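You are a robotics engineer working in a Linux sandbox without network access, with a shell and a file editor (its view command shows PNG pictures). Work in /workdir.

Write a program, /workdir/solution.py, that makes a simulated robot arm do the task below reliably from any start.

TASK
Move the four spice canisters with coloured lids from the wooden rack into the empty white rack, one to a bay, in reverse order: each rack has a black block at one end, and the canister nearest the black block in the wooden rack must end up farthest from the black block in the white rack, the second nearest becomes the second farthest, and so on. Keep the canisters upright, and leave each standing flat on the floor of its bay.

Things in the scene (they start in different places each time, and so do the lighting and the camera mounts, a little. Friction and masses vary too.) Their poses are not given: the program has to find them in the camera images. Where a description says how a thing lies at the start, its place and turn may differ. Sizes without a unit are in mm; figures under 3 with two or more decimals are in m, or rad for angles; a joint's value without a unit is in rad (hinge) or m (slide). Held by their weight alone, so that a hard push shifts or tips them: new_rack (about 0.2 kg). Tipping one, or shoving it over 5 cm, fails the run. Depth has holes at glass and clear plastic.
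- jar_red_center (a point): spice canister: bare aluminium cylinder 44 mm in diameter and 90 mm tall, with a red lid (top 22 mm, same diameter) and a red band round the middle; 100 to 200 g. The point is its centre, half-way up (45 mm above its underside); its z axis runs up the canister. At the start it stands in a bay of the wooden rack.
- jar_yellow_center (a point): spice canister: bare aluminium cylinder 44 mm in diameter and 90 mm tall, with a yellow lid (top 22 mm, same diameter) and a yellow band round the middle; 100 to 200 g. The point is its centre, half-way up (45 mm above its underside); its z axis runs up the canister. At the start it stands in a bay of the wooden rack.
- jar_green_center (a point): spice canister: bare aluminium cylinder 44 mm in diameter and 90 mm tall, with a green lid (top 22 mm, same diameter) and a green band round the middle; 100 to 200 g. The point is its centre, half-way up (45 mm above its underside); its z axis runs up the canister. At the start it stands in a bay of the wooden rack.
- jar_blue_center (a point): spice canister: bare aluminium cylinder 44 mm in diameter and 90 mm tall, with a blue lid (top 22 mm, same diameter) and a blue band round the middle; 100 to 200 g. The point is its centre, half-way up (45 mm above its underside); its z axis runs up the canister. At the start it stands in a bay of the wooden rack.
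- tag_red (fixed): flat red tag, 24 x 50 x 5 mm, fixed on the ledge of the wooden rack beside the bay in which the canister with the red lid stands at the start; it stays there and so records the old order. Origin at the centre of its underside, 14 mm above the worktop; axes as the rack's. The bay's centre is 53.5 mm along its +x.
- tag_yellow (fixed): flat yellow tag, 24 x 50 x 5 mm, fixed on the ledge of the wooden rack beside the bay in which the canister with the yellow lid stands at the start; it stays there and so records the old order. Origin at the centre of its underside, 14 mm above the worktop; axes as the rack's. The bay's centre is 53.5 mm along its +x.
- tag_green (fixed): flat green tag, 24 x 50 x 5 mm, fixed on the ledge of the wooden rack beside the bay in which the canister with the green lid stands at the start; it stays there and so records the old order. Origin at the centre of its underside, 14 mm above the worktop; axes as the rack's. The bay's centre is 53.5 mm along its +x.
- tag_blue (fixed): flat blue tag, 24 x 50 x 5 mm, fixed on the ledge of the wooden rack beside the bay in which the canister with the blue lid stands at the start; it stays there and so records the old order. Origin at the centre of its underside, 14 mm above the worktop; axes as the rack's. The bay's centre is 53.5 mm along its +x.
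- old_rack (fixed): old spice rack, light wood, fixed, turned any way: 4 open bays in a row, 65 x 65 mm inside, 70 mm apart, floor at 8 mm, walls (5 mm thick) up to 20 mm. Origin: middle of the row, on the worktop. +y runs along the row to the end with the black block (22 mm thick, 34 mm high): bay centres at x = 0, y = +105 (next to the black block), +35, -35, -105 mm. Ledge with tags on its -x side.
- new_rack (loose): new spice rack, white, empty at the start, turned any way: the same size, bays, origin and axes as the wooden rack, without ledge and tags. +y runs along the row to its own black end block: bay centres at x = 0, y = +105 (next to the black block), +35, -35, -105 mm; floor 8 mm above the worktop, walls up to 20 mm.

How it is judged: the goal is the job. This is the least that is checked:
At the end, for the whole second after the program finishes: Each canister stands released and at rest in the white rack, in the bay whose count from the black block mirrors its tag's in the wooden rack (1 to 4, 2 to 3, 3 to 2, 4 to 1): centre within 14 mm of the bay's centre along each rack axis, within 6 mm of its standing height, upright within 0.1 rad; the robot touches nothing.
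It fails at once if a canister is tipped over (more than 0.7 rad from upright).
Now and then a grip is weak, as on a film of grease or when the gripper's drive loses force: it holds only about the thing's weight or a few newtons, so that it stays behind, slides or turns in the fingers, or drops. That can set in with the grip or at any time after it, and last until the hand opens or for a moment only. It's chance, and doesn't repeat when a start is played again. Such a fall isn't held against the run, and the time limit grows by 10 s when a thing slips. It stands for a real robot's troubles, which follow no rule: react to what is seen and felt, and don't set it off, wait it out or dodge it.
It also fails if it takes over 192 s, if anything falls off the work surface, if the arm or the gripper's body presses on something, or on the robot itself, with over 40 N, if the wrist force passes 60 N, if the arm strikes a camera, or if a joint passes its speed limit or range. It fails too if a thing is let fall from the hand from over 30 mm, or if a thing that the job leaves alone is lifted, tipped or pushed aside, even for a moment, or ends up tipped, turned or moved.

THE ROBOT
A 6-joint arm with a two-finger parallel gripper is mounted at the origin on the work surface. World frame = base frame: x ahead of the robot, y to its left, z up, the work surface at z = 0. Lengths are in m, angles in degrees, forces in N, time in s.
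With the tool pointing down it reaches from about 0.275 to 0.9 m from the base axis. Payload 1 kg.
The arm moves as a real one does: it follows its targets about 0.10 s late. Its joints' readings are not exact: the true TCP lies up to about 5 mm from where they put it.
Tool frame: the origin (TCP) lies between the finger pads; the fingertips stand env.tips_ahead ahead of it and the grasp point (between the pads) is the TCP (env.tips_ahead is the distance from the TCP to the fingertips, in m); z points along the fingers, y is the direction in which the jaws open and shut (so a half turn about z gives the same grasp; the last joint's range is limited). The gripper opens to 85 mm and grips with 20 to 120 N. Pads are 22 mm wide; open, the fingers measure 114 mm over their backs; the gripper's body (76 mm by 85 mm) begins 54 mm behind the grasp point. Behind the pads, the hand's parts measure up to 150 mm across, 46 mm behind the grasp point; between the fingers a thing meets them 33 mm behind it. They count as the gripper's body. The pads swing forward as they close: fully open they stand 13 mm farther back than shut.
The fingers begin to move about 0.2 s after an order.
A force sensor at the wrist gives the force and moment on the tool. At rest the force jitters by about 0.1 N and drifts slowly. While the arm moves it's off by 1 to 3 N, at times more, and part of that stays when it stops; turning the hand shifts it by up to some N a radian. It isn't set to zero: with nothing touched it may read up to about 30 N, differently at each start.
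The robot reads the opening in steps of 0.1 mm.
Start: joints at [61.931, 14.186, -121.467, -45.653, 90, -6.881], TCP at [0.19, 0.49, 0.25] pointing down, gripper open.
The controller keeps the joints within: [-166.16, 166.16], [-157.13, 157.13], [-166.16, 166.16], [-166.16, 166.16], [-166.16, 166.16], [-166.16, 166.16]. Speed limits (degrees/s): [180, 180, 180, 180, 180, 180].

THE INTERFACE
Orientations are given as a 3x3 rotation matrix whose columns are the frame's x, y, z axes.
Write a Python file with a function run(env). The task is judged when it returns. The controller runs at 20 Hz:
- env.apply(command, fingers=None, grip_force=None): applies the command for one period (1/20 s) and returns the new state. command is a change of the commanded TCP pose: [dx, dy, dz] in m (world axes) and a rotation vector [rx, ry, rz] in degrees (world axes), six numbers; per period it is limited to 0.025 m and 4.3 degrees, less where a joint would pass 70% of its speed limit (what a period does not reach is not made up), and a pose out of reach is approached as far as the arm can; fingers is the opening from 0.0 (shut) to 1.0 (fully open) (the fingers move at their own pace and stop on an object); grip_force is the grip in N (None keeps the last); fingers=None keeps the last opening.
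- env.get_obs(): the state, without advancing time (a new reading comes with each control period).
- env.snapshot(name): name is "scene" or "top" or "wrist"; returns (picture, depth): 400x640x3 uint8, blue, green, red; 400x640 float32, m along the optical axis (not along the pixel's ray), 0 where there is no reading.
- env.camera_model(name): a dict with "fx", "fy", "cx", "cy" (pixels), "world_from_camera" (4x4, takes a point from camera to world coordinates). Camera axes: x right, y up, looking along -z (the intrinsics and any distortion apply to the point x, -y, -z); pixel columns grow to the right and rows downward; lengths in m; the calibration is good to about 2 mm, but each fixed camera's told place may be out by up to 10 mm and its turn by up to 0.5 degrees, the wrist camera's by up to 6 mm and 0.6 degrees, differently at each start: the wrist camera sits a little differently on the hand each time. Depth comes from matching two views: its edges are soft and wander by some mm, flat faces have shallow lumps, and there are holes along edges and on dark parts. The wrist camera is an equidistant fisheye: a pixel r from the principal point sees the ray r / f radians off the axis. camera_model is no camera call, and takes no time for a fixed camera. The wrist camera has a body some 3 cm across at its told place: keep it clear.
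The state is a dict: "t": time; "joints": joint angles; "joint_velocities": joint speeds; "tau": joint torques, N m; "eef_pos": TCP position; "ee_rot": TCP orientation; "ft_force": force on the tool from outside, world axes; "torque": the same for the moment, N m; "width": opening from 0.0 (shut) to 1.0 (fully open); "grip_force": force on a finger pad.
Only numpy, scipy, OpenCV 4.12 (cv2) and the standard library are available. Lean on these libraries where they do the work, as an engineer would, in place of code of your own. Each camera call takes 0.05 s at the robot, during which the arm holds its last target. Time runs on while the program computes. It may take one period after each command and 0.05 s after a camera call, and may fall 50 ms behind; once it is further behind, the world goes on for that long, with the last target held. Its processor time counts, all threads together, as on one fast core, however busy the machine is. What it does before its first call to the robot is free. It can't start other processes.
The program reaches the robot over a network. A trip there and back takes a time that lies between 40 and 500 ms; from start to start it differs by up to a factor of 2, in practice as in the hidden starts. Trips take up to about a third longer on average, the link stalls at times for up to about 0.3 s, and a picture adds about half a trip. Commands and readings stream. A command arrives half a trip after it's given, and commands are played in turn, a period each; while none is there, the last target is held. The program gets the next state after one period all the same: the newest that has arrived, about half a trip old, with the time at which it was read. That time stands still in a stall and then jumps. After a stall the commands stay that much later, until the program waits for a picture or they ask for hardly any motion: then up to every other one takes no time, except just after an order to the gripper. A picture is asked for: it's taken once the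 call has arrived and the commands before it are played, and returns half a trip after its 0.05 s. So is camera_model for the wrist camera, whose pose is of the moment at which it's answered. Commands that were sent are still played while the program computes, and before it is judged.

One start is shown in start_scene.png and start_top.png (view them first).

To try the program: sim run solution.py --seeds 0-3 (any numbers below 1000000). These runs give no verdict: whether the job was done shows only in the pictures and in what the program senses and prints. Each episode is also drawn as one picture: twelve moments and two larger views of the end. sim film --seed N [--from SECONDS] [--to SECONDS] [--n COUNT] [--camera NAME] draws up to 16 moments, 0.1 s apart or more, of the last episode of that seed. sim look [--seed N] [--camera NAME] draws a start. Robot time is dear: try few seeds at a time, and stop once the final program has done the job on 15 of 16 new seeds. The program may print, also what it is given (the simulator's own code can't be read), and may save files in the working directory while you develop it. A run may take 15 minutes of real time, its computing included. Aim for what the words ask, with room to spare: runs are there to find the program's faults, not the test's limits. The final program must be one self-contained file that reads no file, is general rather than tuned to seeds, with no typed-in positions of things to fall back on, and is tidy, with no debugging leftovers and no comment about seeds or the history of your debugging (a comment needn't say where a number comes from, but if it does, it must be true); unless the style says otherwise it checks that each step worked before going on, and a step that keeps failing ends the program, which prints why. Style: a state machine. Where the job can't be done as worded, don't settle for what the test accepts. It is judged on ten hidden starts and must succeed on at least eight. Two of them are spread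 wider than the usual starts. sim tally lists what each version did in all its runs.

View /workdir/start_scene.png

View /workdir/start_top.png

```bash
cd /workdir; ls -la; sim --help; sim run --help; sim look --help; sim film --help; nproc; python3 -c "import numpy,scipy,cv2;print(numpy.__version__,scipy.__version__,cv2.__version__)"
```

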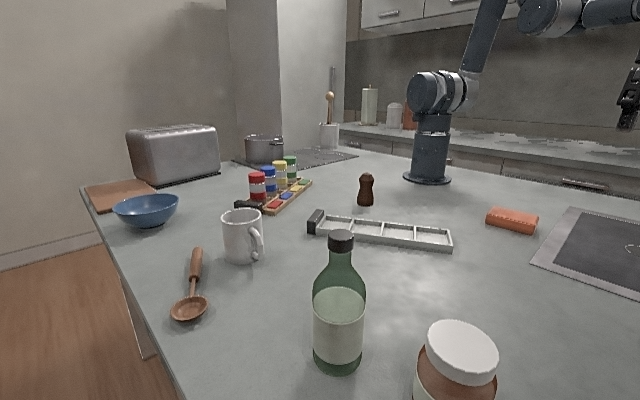

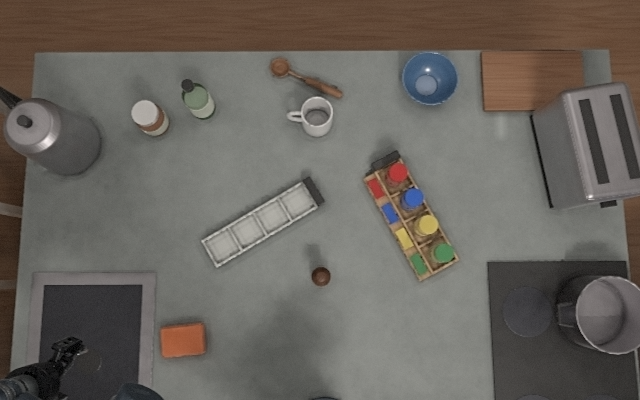

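```text
total 664
drwxr-xr-x  3 agent agent   4096 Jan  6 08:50 .
drwxr-xr-x 23 root  root    4096 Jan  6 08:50 ..
drwxr-xr-x  2 agent agent   4096 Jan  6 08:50 pics
-rw-r--r--  1 agent agent 344469 Jan  1  1970 start_scene.png
-rw-r--r--  1 agent agent 317273 Jan  1  1970 start_top.png
usage: sim [-h] {run,look,film,tally} ...

positional arguments:
  {run,look,film,tally}

options:
  -h, --help            show this help message and exit
usage: sim run [-h] [--seeds SEEDS] [--film] program

positional arguments:
  program

options:
  -h, --help     show this help message and exit
  --seeds SEEDS
  --film
usage: sim look [-h] [--seed SEED] [--camera CAMERA]

options:
  -h, --help       show this help message and exit
  --seed SEED
  --camera CAMERA
usage: sim film [-h] [--seed SEED] [--from START] [--to STOP] [--n N]
                [--camera CAMERA]

options:
  -h, --help       show this help message and exit
  --seed SEED
  --from START
  --to STOP
  --n N
  --camera CAMERA
4
2.3.5 1.16.1 4.12.0
```

```bash
cd /workdir; for s in 1 2 3 4 5 6; do sim look --seed $s --camera top; done; sim look --seed 1 --camera wrist; ls pics; sim tally
```

```text
picture: /workdir/pics/look_1.png
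picture: /workdir/pics/look_2.png
picture: /workdir/pics/look_3.png
picture: /workdir/pics/look_4.png
picture: /workdir/pics/look_5.png
picture: /workdir/pics/look_6.png
picture: /workdir/pics/look_7.png
look_1.png
look_2.png
look_3.png
look_4.png
look_5.png
look_6.png
look_7.png
no runs yet
```

```bash
cd /workdir; python3 -c "
import cv2,numpy as np
im=[cv2.imread(f'pics/look_{i}.png') for i in range(1,8)]
print([i.shape for i in im])
cv2.imwrite('m.png',np.vstack([np.hstack(im[0:2]),np.hstack(im[2:4]),np.hstack(im[4:6])]))"
```

View /workdir/m.png

View /workdir/pics/look_7.png

```text
[(400, 640, 3), (400, 640, 3), (400, 640, 3), (400, 640, 3), (400, 640, 3), (400, 640, 3), (400, 640, 3)]
```

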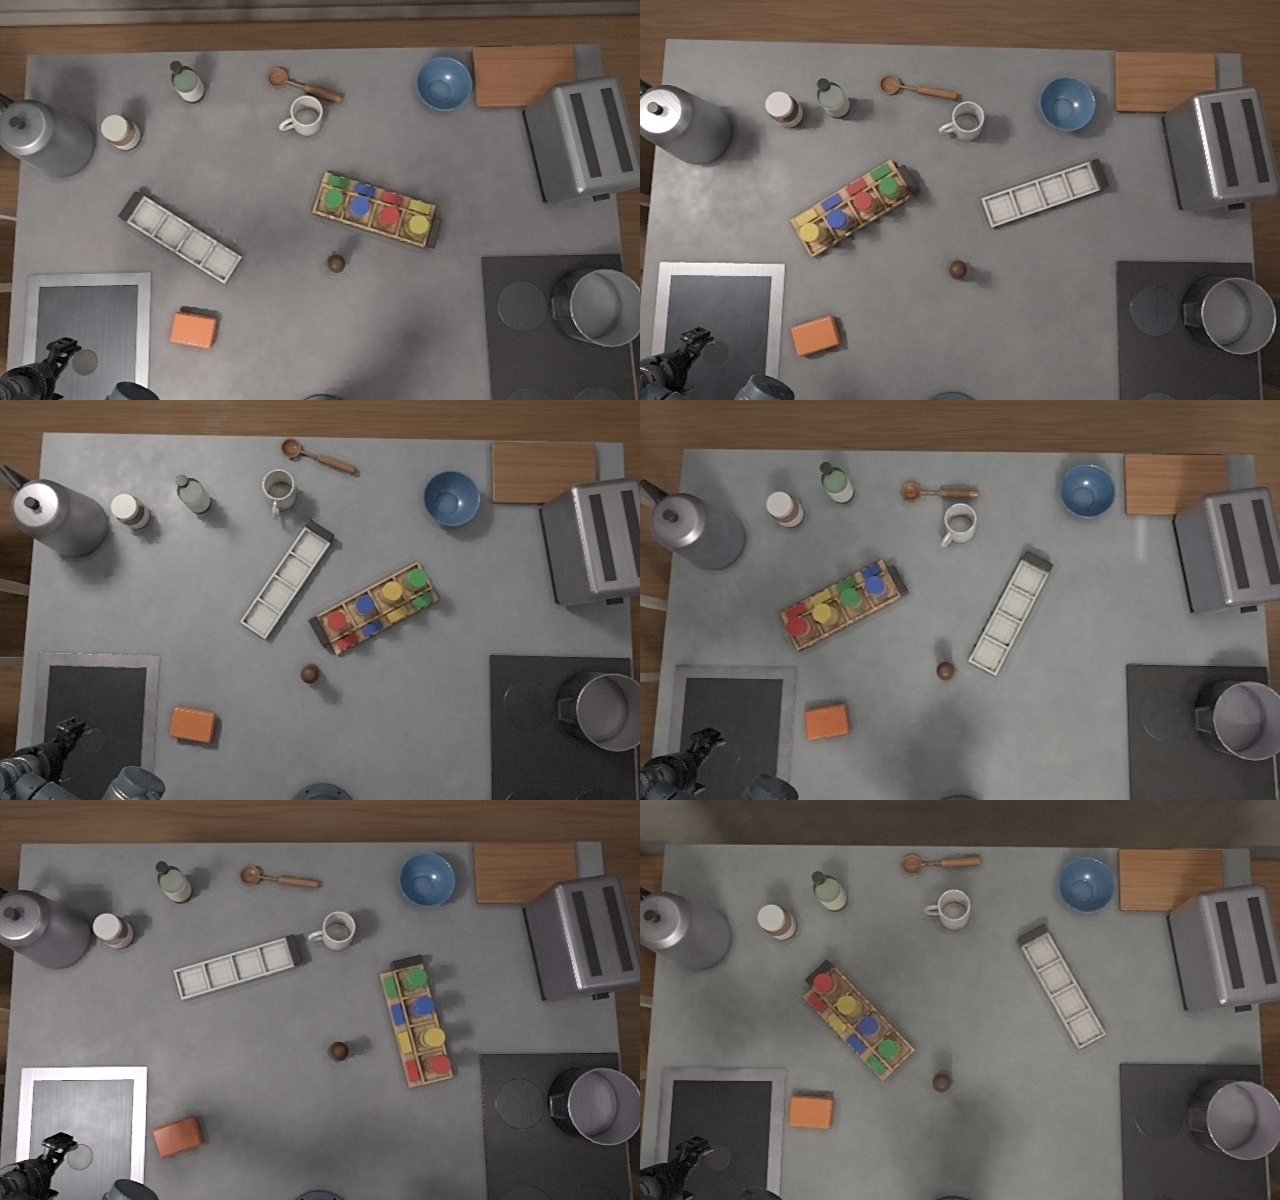

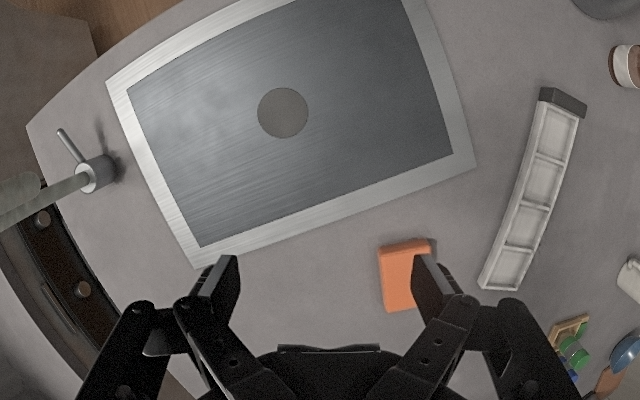

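```bash
cd /workdir; mkdir -p data; cat > probe.py <<'E'
import numpy as np, pickle, time, os
def run(env):
    d={}
    d['obs']=env.get_obs()
    for n in ('top','scene','wrist'):
        d[n]=env.snapshot(n)+(env.camera_model(n),)
        print(n,d[n][2],env.get_obs()['t'])
    print(d['obs'],env.tips_ahead,[a for a in dir(env) if not a.startswith('_')])
    k=len([f for f in os.listdir('data') if f.startswith('p')])
    pickle.dump(d,open(f'data/p{time.time_ns()}.pkl','wb'))
E
time sim run probe.py --seeds 0-3; ls data
```

```text
seed 0: ran (2.42 s)
  peaks (forces smoothed over 0.04 s; joint_speed as a share of its limit): {'wrist_N': 0.61, 'joint_speed': 0.01}
  printed:
    top {'fx': 498.5336930588164, 'fy': 498.5336930588164, 'cx': 318.0166207819671, 'cy': 199.34084344987406, 'world_from_camera': array([[-0.01017175,  0.99133933, -0.13093079,  0.39097081],
           [-0.9999471 , -0.009884  ,  0.00284747, -0.00453893],
           [ 0.00152869,  0.13095283,  0.99138742,  1.21120573],
           [ 0.        ,  0.        ,  0.        ,  1.        ]])} 0.2333
    scene {'fx': 290.9137239670731, 'fy': 290.9137239670731, 'cx': 319.5275910232426, 'cy': 198.19939946689314, 'world_from_camera': array([[-0.72171331, -0.26668977,  0.63875384,  0.97574455],
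           [ 0.69209286, -0.29364881,  0.65937686,  0.46906813],
           [ 0.01172024,  0.91795803,  0.39650434,  0.33393817],
           [ 0.        ,  0.        ,  0.        ,  1.        ]])} 0.5417
    wrist {'fx': 309.70691628693146, 'fy': 309.70691628693146, 'cx': 321.0886947677225, 'cy': 194.64821286243958, 'world_from_camera': array([[ 0.93274738,  0.3410174 ,  0.11700194,  0.21251611],
           [-0.36052683,  0.88374075,  0.29836672,  0.56079942],
           [-0.00165114, -0.32048311,  0.94725279,  0.36561075],
           [ 0.        ,  0.        ,  0.        ,  1.        ]])} 1.0417
    {'t': 0.0, 'joints': array([  61.93185585,   14.51433513, -121.85763459,  -45.31296432,
             90.00166613,   -6.88168212]), 'joint_velocities': array([-0.00266503,  0.7856229 , -1.37776095,  1.06624478, -0.27183867,
           -0.03485971]), 'tau': array([ 3.89982041e-02, -2.09940308e+01,  1.20289956e+01, -3.46662456e+00,
           -1.05730290e-02,  1.90273756e-02]), 'eef_pos': array([0.18756603, 0.4854661 , 0.24338535]), 'ee_rot': array([[ 0.36132451,  0.93239934, -0.00872187],
           [ 0.93225964, -0.3614228 , -0.01629469],
           [-0.01834544, -0.00224338, -0.99982919]]), 'ft_force': array([  9.29356264,  17.92521014, -30.02874371]), 'torque': array([ 0.45084382, -0.55426714, -0.19066753]), 'grip_force': 0.0, 'width': 0.9995316159250586} 0.019 ['IKError', 'apply', 'camera_model', 'get_obs', 'snapshot', 'tips_ahead']
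seed 1: ran (2.58 s)
  peaks (forces smoothed over 0.04 s; joint_speed as a share of its limit): {'wrist_N': 0.61, 'joint_speed': 0.01}
  printed:
    top {'fx': 498.5336930588164, 'fy': 498.5336930588164, 'cx': 318.0166207819671, 'cy': 199.34084344987406, 'world_from_camera': array([[-0.02019908,  0.99006548, -0.13914866,  0.36762881],
           [-0.99978291, -0.02071376, -0.00225143,  0.00722488],
           [-0.00511135,  0.13907297,  0.99026894,  1.22974149],
           [ 0.        ,  0.        ,  0.        ,  1.        ]])} 0.2417
    scene {'fx': 290.9137239670731, 'fy': 290.9137239670731, 'cx': 319.5275910232426, 'cy': 198.19939946689314, 'world_from_camera': array([[-0.69625258, -0.25725129,  0.670115  ,  0.9806769 ],
           [ 0.71775673, -0.25938939,  0.64617523,  0.44656628],
           [ 0.00759131,  0.93088072,  0.36524438,  0.29329132],
           [ 0.        ,  0.        ,  0.        ,  1.        ]])} 0.6167
    wrist {'fx': 309.70691628693146, 'fy': 309.70691628693146, 'cx': 321.0886947677225, 'cy': 194.64821286243958, 'world_from_camera': array([[ 0.93274763,  0.34101672,  0.11700195,  0.21251614],
           [-0.36052618,  0.88374118,  0.29836621,  0.56079841],
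           [-0.00165158, -0.32048264,  0.94725295,  0.36560143],
           [ 0.        ,  0.        ,  0.        ,  1.        ]])} 1.175
    {'t': 0.0, 'joints': array([  61.93206368,   14.5145256 , -121.85792443,  -45.3131712 ,
             90.00172484,   -6.88113238]), 'joint_velocities': array([-0.14584581,  0.88655537, -1.34722296,  1.14380035,  0.12658875,
            0.14580156]), 'tau': array([  0.0493357 , -21.05654164,  12.05258932,  -3.45954514,
             0.04210457,   0.04435142]), 'eef_pos': array([0.18756327, 0.48546537, 0.2433822 ]), 'ee_rot': array([[ 0.36133003,  0.93239717, -0.00872496],
           [ 0.93225741, -0.36142839, -0.01629845],
           [-0.01835008, -0.00224479, -0.9998291 ]]), 'ft_force': array([  2.68676116, -17.04372006,  -7.74210606]), 'torque': array([-0.18628161,  0.06907865, -0.20731875]), 'grip_force': 0.0, 'width': 0.9995316159250586} 0.019 ['IKError', 'apply', 'camera_model', 'get_obs', 'snapshot', 'tips_ahead']
seed 2: ran (2.67 s)
  peaks (forces smoothed over 0.04 s; joint_speed as a share of its limit): {'wrist_N': 0.61, 'joint_speed': 0.01}
  printed:
    top {'fx': 498.5336930588164, 'fy': 498.5336930588164, 'cx': 318.0166207819671, 'cy': 199.34084344987406, 'world_from_camera': array([[ 0.01141961,  0.99056779, -0.13654689,  0.38240215],
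           [-0.9996098 ,  0.01479028,  0.02369604,  0.02178647],
           [ 0.0254921 ,  0.13622301,  0.99035016,  1.24108956],
           [ 0.        ,  0.        ,  0.        ,  1.        ]])} 0.2583
    scene {'fx': 290.9137239670731, 'fy': 290.9137239670731, 'cx': 319.5275910232426, 'cy': 198.19939946689314, 'world_from_camera': array([[-0.72414027, -0.2745723 ,  0.63263807,  0.99317245],
           [ 0.68931292, -0.25936811,  0.67644356,  0.47983499],
           [-0.02164652,  0.92592561,  0.37708512,  0.3148204 ],
           [ 0.        ,  0.        ,  0.        ,  1.        ]])} 0.625
    wrist {'fx': 309.70691628693146, 'fy': 309.70691628693146, 'cx': 321.0886947677225, 'cy': 194.64821286243958, 'world_from_camera': array([[ 0.93274941,  0.3410501 ,  0.1168904 ,  0.21253745],
           [-0.36052171,  0.88381366,  0.29815687,  0.56083922],
           [-0.0016229 , -0.32024717,  0.94733263,  0.36569983],
           [ 0.        ,  0.        ,  0.        ,  1.        ]])} 1.2583
    {'t': 0.0, 'joints': array([  61.93234343,   14.51453272, -121.85779076,  -45.31298371,
             90.00149872,   -6.88096564]), 'joint_velocities': array([-0.17166583,  0.75728304, -1.03874745,  1.22712217,  0.02626294,
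           -0.1871055 ]), 'tau': array([ 3.91694556e-02, -2.10985621e+01,  1.20271326e+01, -3.46757488e+00,
           -6.24749141e-03, -3.43794310e-02]), 'eef_pos': array([0.1875618 , 0.48546622, 0.24338251]), 'ee_rot': array([[ 0.36132818,  0.93239792, -0.0087219 ],
           [ 0.9322581 , -0.36142649, -0.01630129],
           [-0.01835162, -0.00224095, -0.99982908]]), 'ft_force': array([ -0.69429257,  -6.53163873, -25.75790558]), 'torque': array([ 0.2295831 ,  0.34780676, -0.09346812]), 'grip_force': 0.0, 'width': 0.9995316159250586} 0.019 ['IKError', 'apply', 'camera_model', 'get_obs', 'snapshot', 'tips_ahead']
seed 3: ran (2.87 s)
  peaks (forces smoothed over 0.04 s; joint_speed as a share of its limit): {'wrist_N': 0.61, 'joint_speed': 0.01}
  printed:
    top {'fx': 498.5336930588164, 'fy': 498.5336930588164, 'cx': 318.0166207819671, 'cy': 199.34084344987406, 'world_from_camera': array([[ 0.02345506,  0.9941112 , -0.10579599,  0.39601792],
           [-0.99971096,  0.02276441, -0.00773112,  0.00603671],
           [-0.00527721,  0.10594674,  0.9943578 ,  1.23893405],
           [ 0.        ,  0.        ,  0.        ,  1.        ]])} 0.3083
    scene {'fx': 290.9137239670731, 'fy': 290.9137239670731, 'cx': 319.5275910232426, 'cy': 198.19939946689314, 'world_from_camera': array([[-0.71523281, -0.27427568,  0.64281792,  0.99429645],
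           [ 0.69882888, -0.26888016,  0.66282853,  0.4639106 ],
           [-0.00895676,  0.92329644,  0.38398368,  0.31730601],
           [ 0.        ,  0.        ,  0.        ,  1.        ]])} 0.75
    wrist {'fx': 309.70691628693146, 'fy': 309.70691628693146, 'cx': 321.0886947677225, 'cy': 194.64821286243958, 'world_from_camera': array([[ 0.93274882,  0.34104115,  0.11692118,  0.21252838],
           [-0.36052319,  0.88379352,  0.29821477,  0.56082501],
           [-0.00163067, -0.32031227,  0.94731061,  0.36568402],
           [ 0.        ,  0.        ,  0.        ,  1.        ]])} 1.4333
    {'t': 0.0, 'joints': array([  61.93214185,   14.51449532, -121.85799835,  -45.31300732,
             90.00200456,   -6.88124189]), 'joint_velocities': array([-0.20576401,  0.9535076 , -1.14775538,  1.26833784, -0.14009869,
           -0.13848261]), 'tau': array([-7.29088047e-04, -2.11691606e+01,  1.20163931e+01, -3.41409338e+00,
            1.62476626e-02, -6.87703085e-03]), 'eef_pos': array([0.18756117, 0.48546508, 0.24338142]), 'ee_rot': array([[ 0.36132695,  0.93239831, -0.00873095],
           [ 0.93225855, -0.36142542, -0.01629936],
           [-0.01835309, -0.00225011, -0.99982904]]), 'ft_force': array([ 8.44714605, -0.04689897,  0.76359407]), 'torque': array([-0.00042423, -0.11164095, -0.05311091]), 'grip_force': 0.0, 'width': 0.9995316159250586} 0.019 ['IKError', 'apply', 'camera_model', 'get_obs', 'snapshot', 'tips_ahead']
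4 run
p1799225668800391514.pkl
p1799225668829289207.pkl
p1799225669349475400.pkl
p1799225670491272066.pkl

real	0m11.527s
user	0m0.029s
sys	0m0.016s
```

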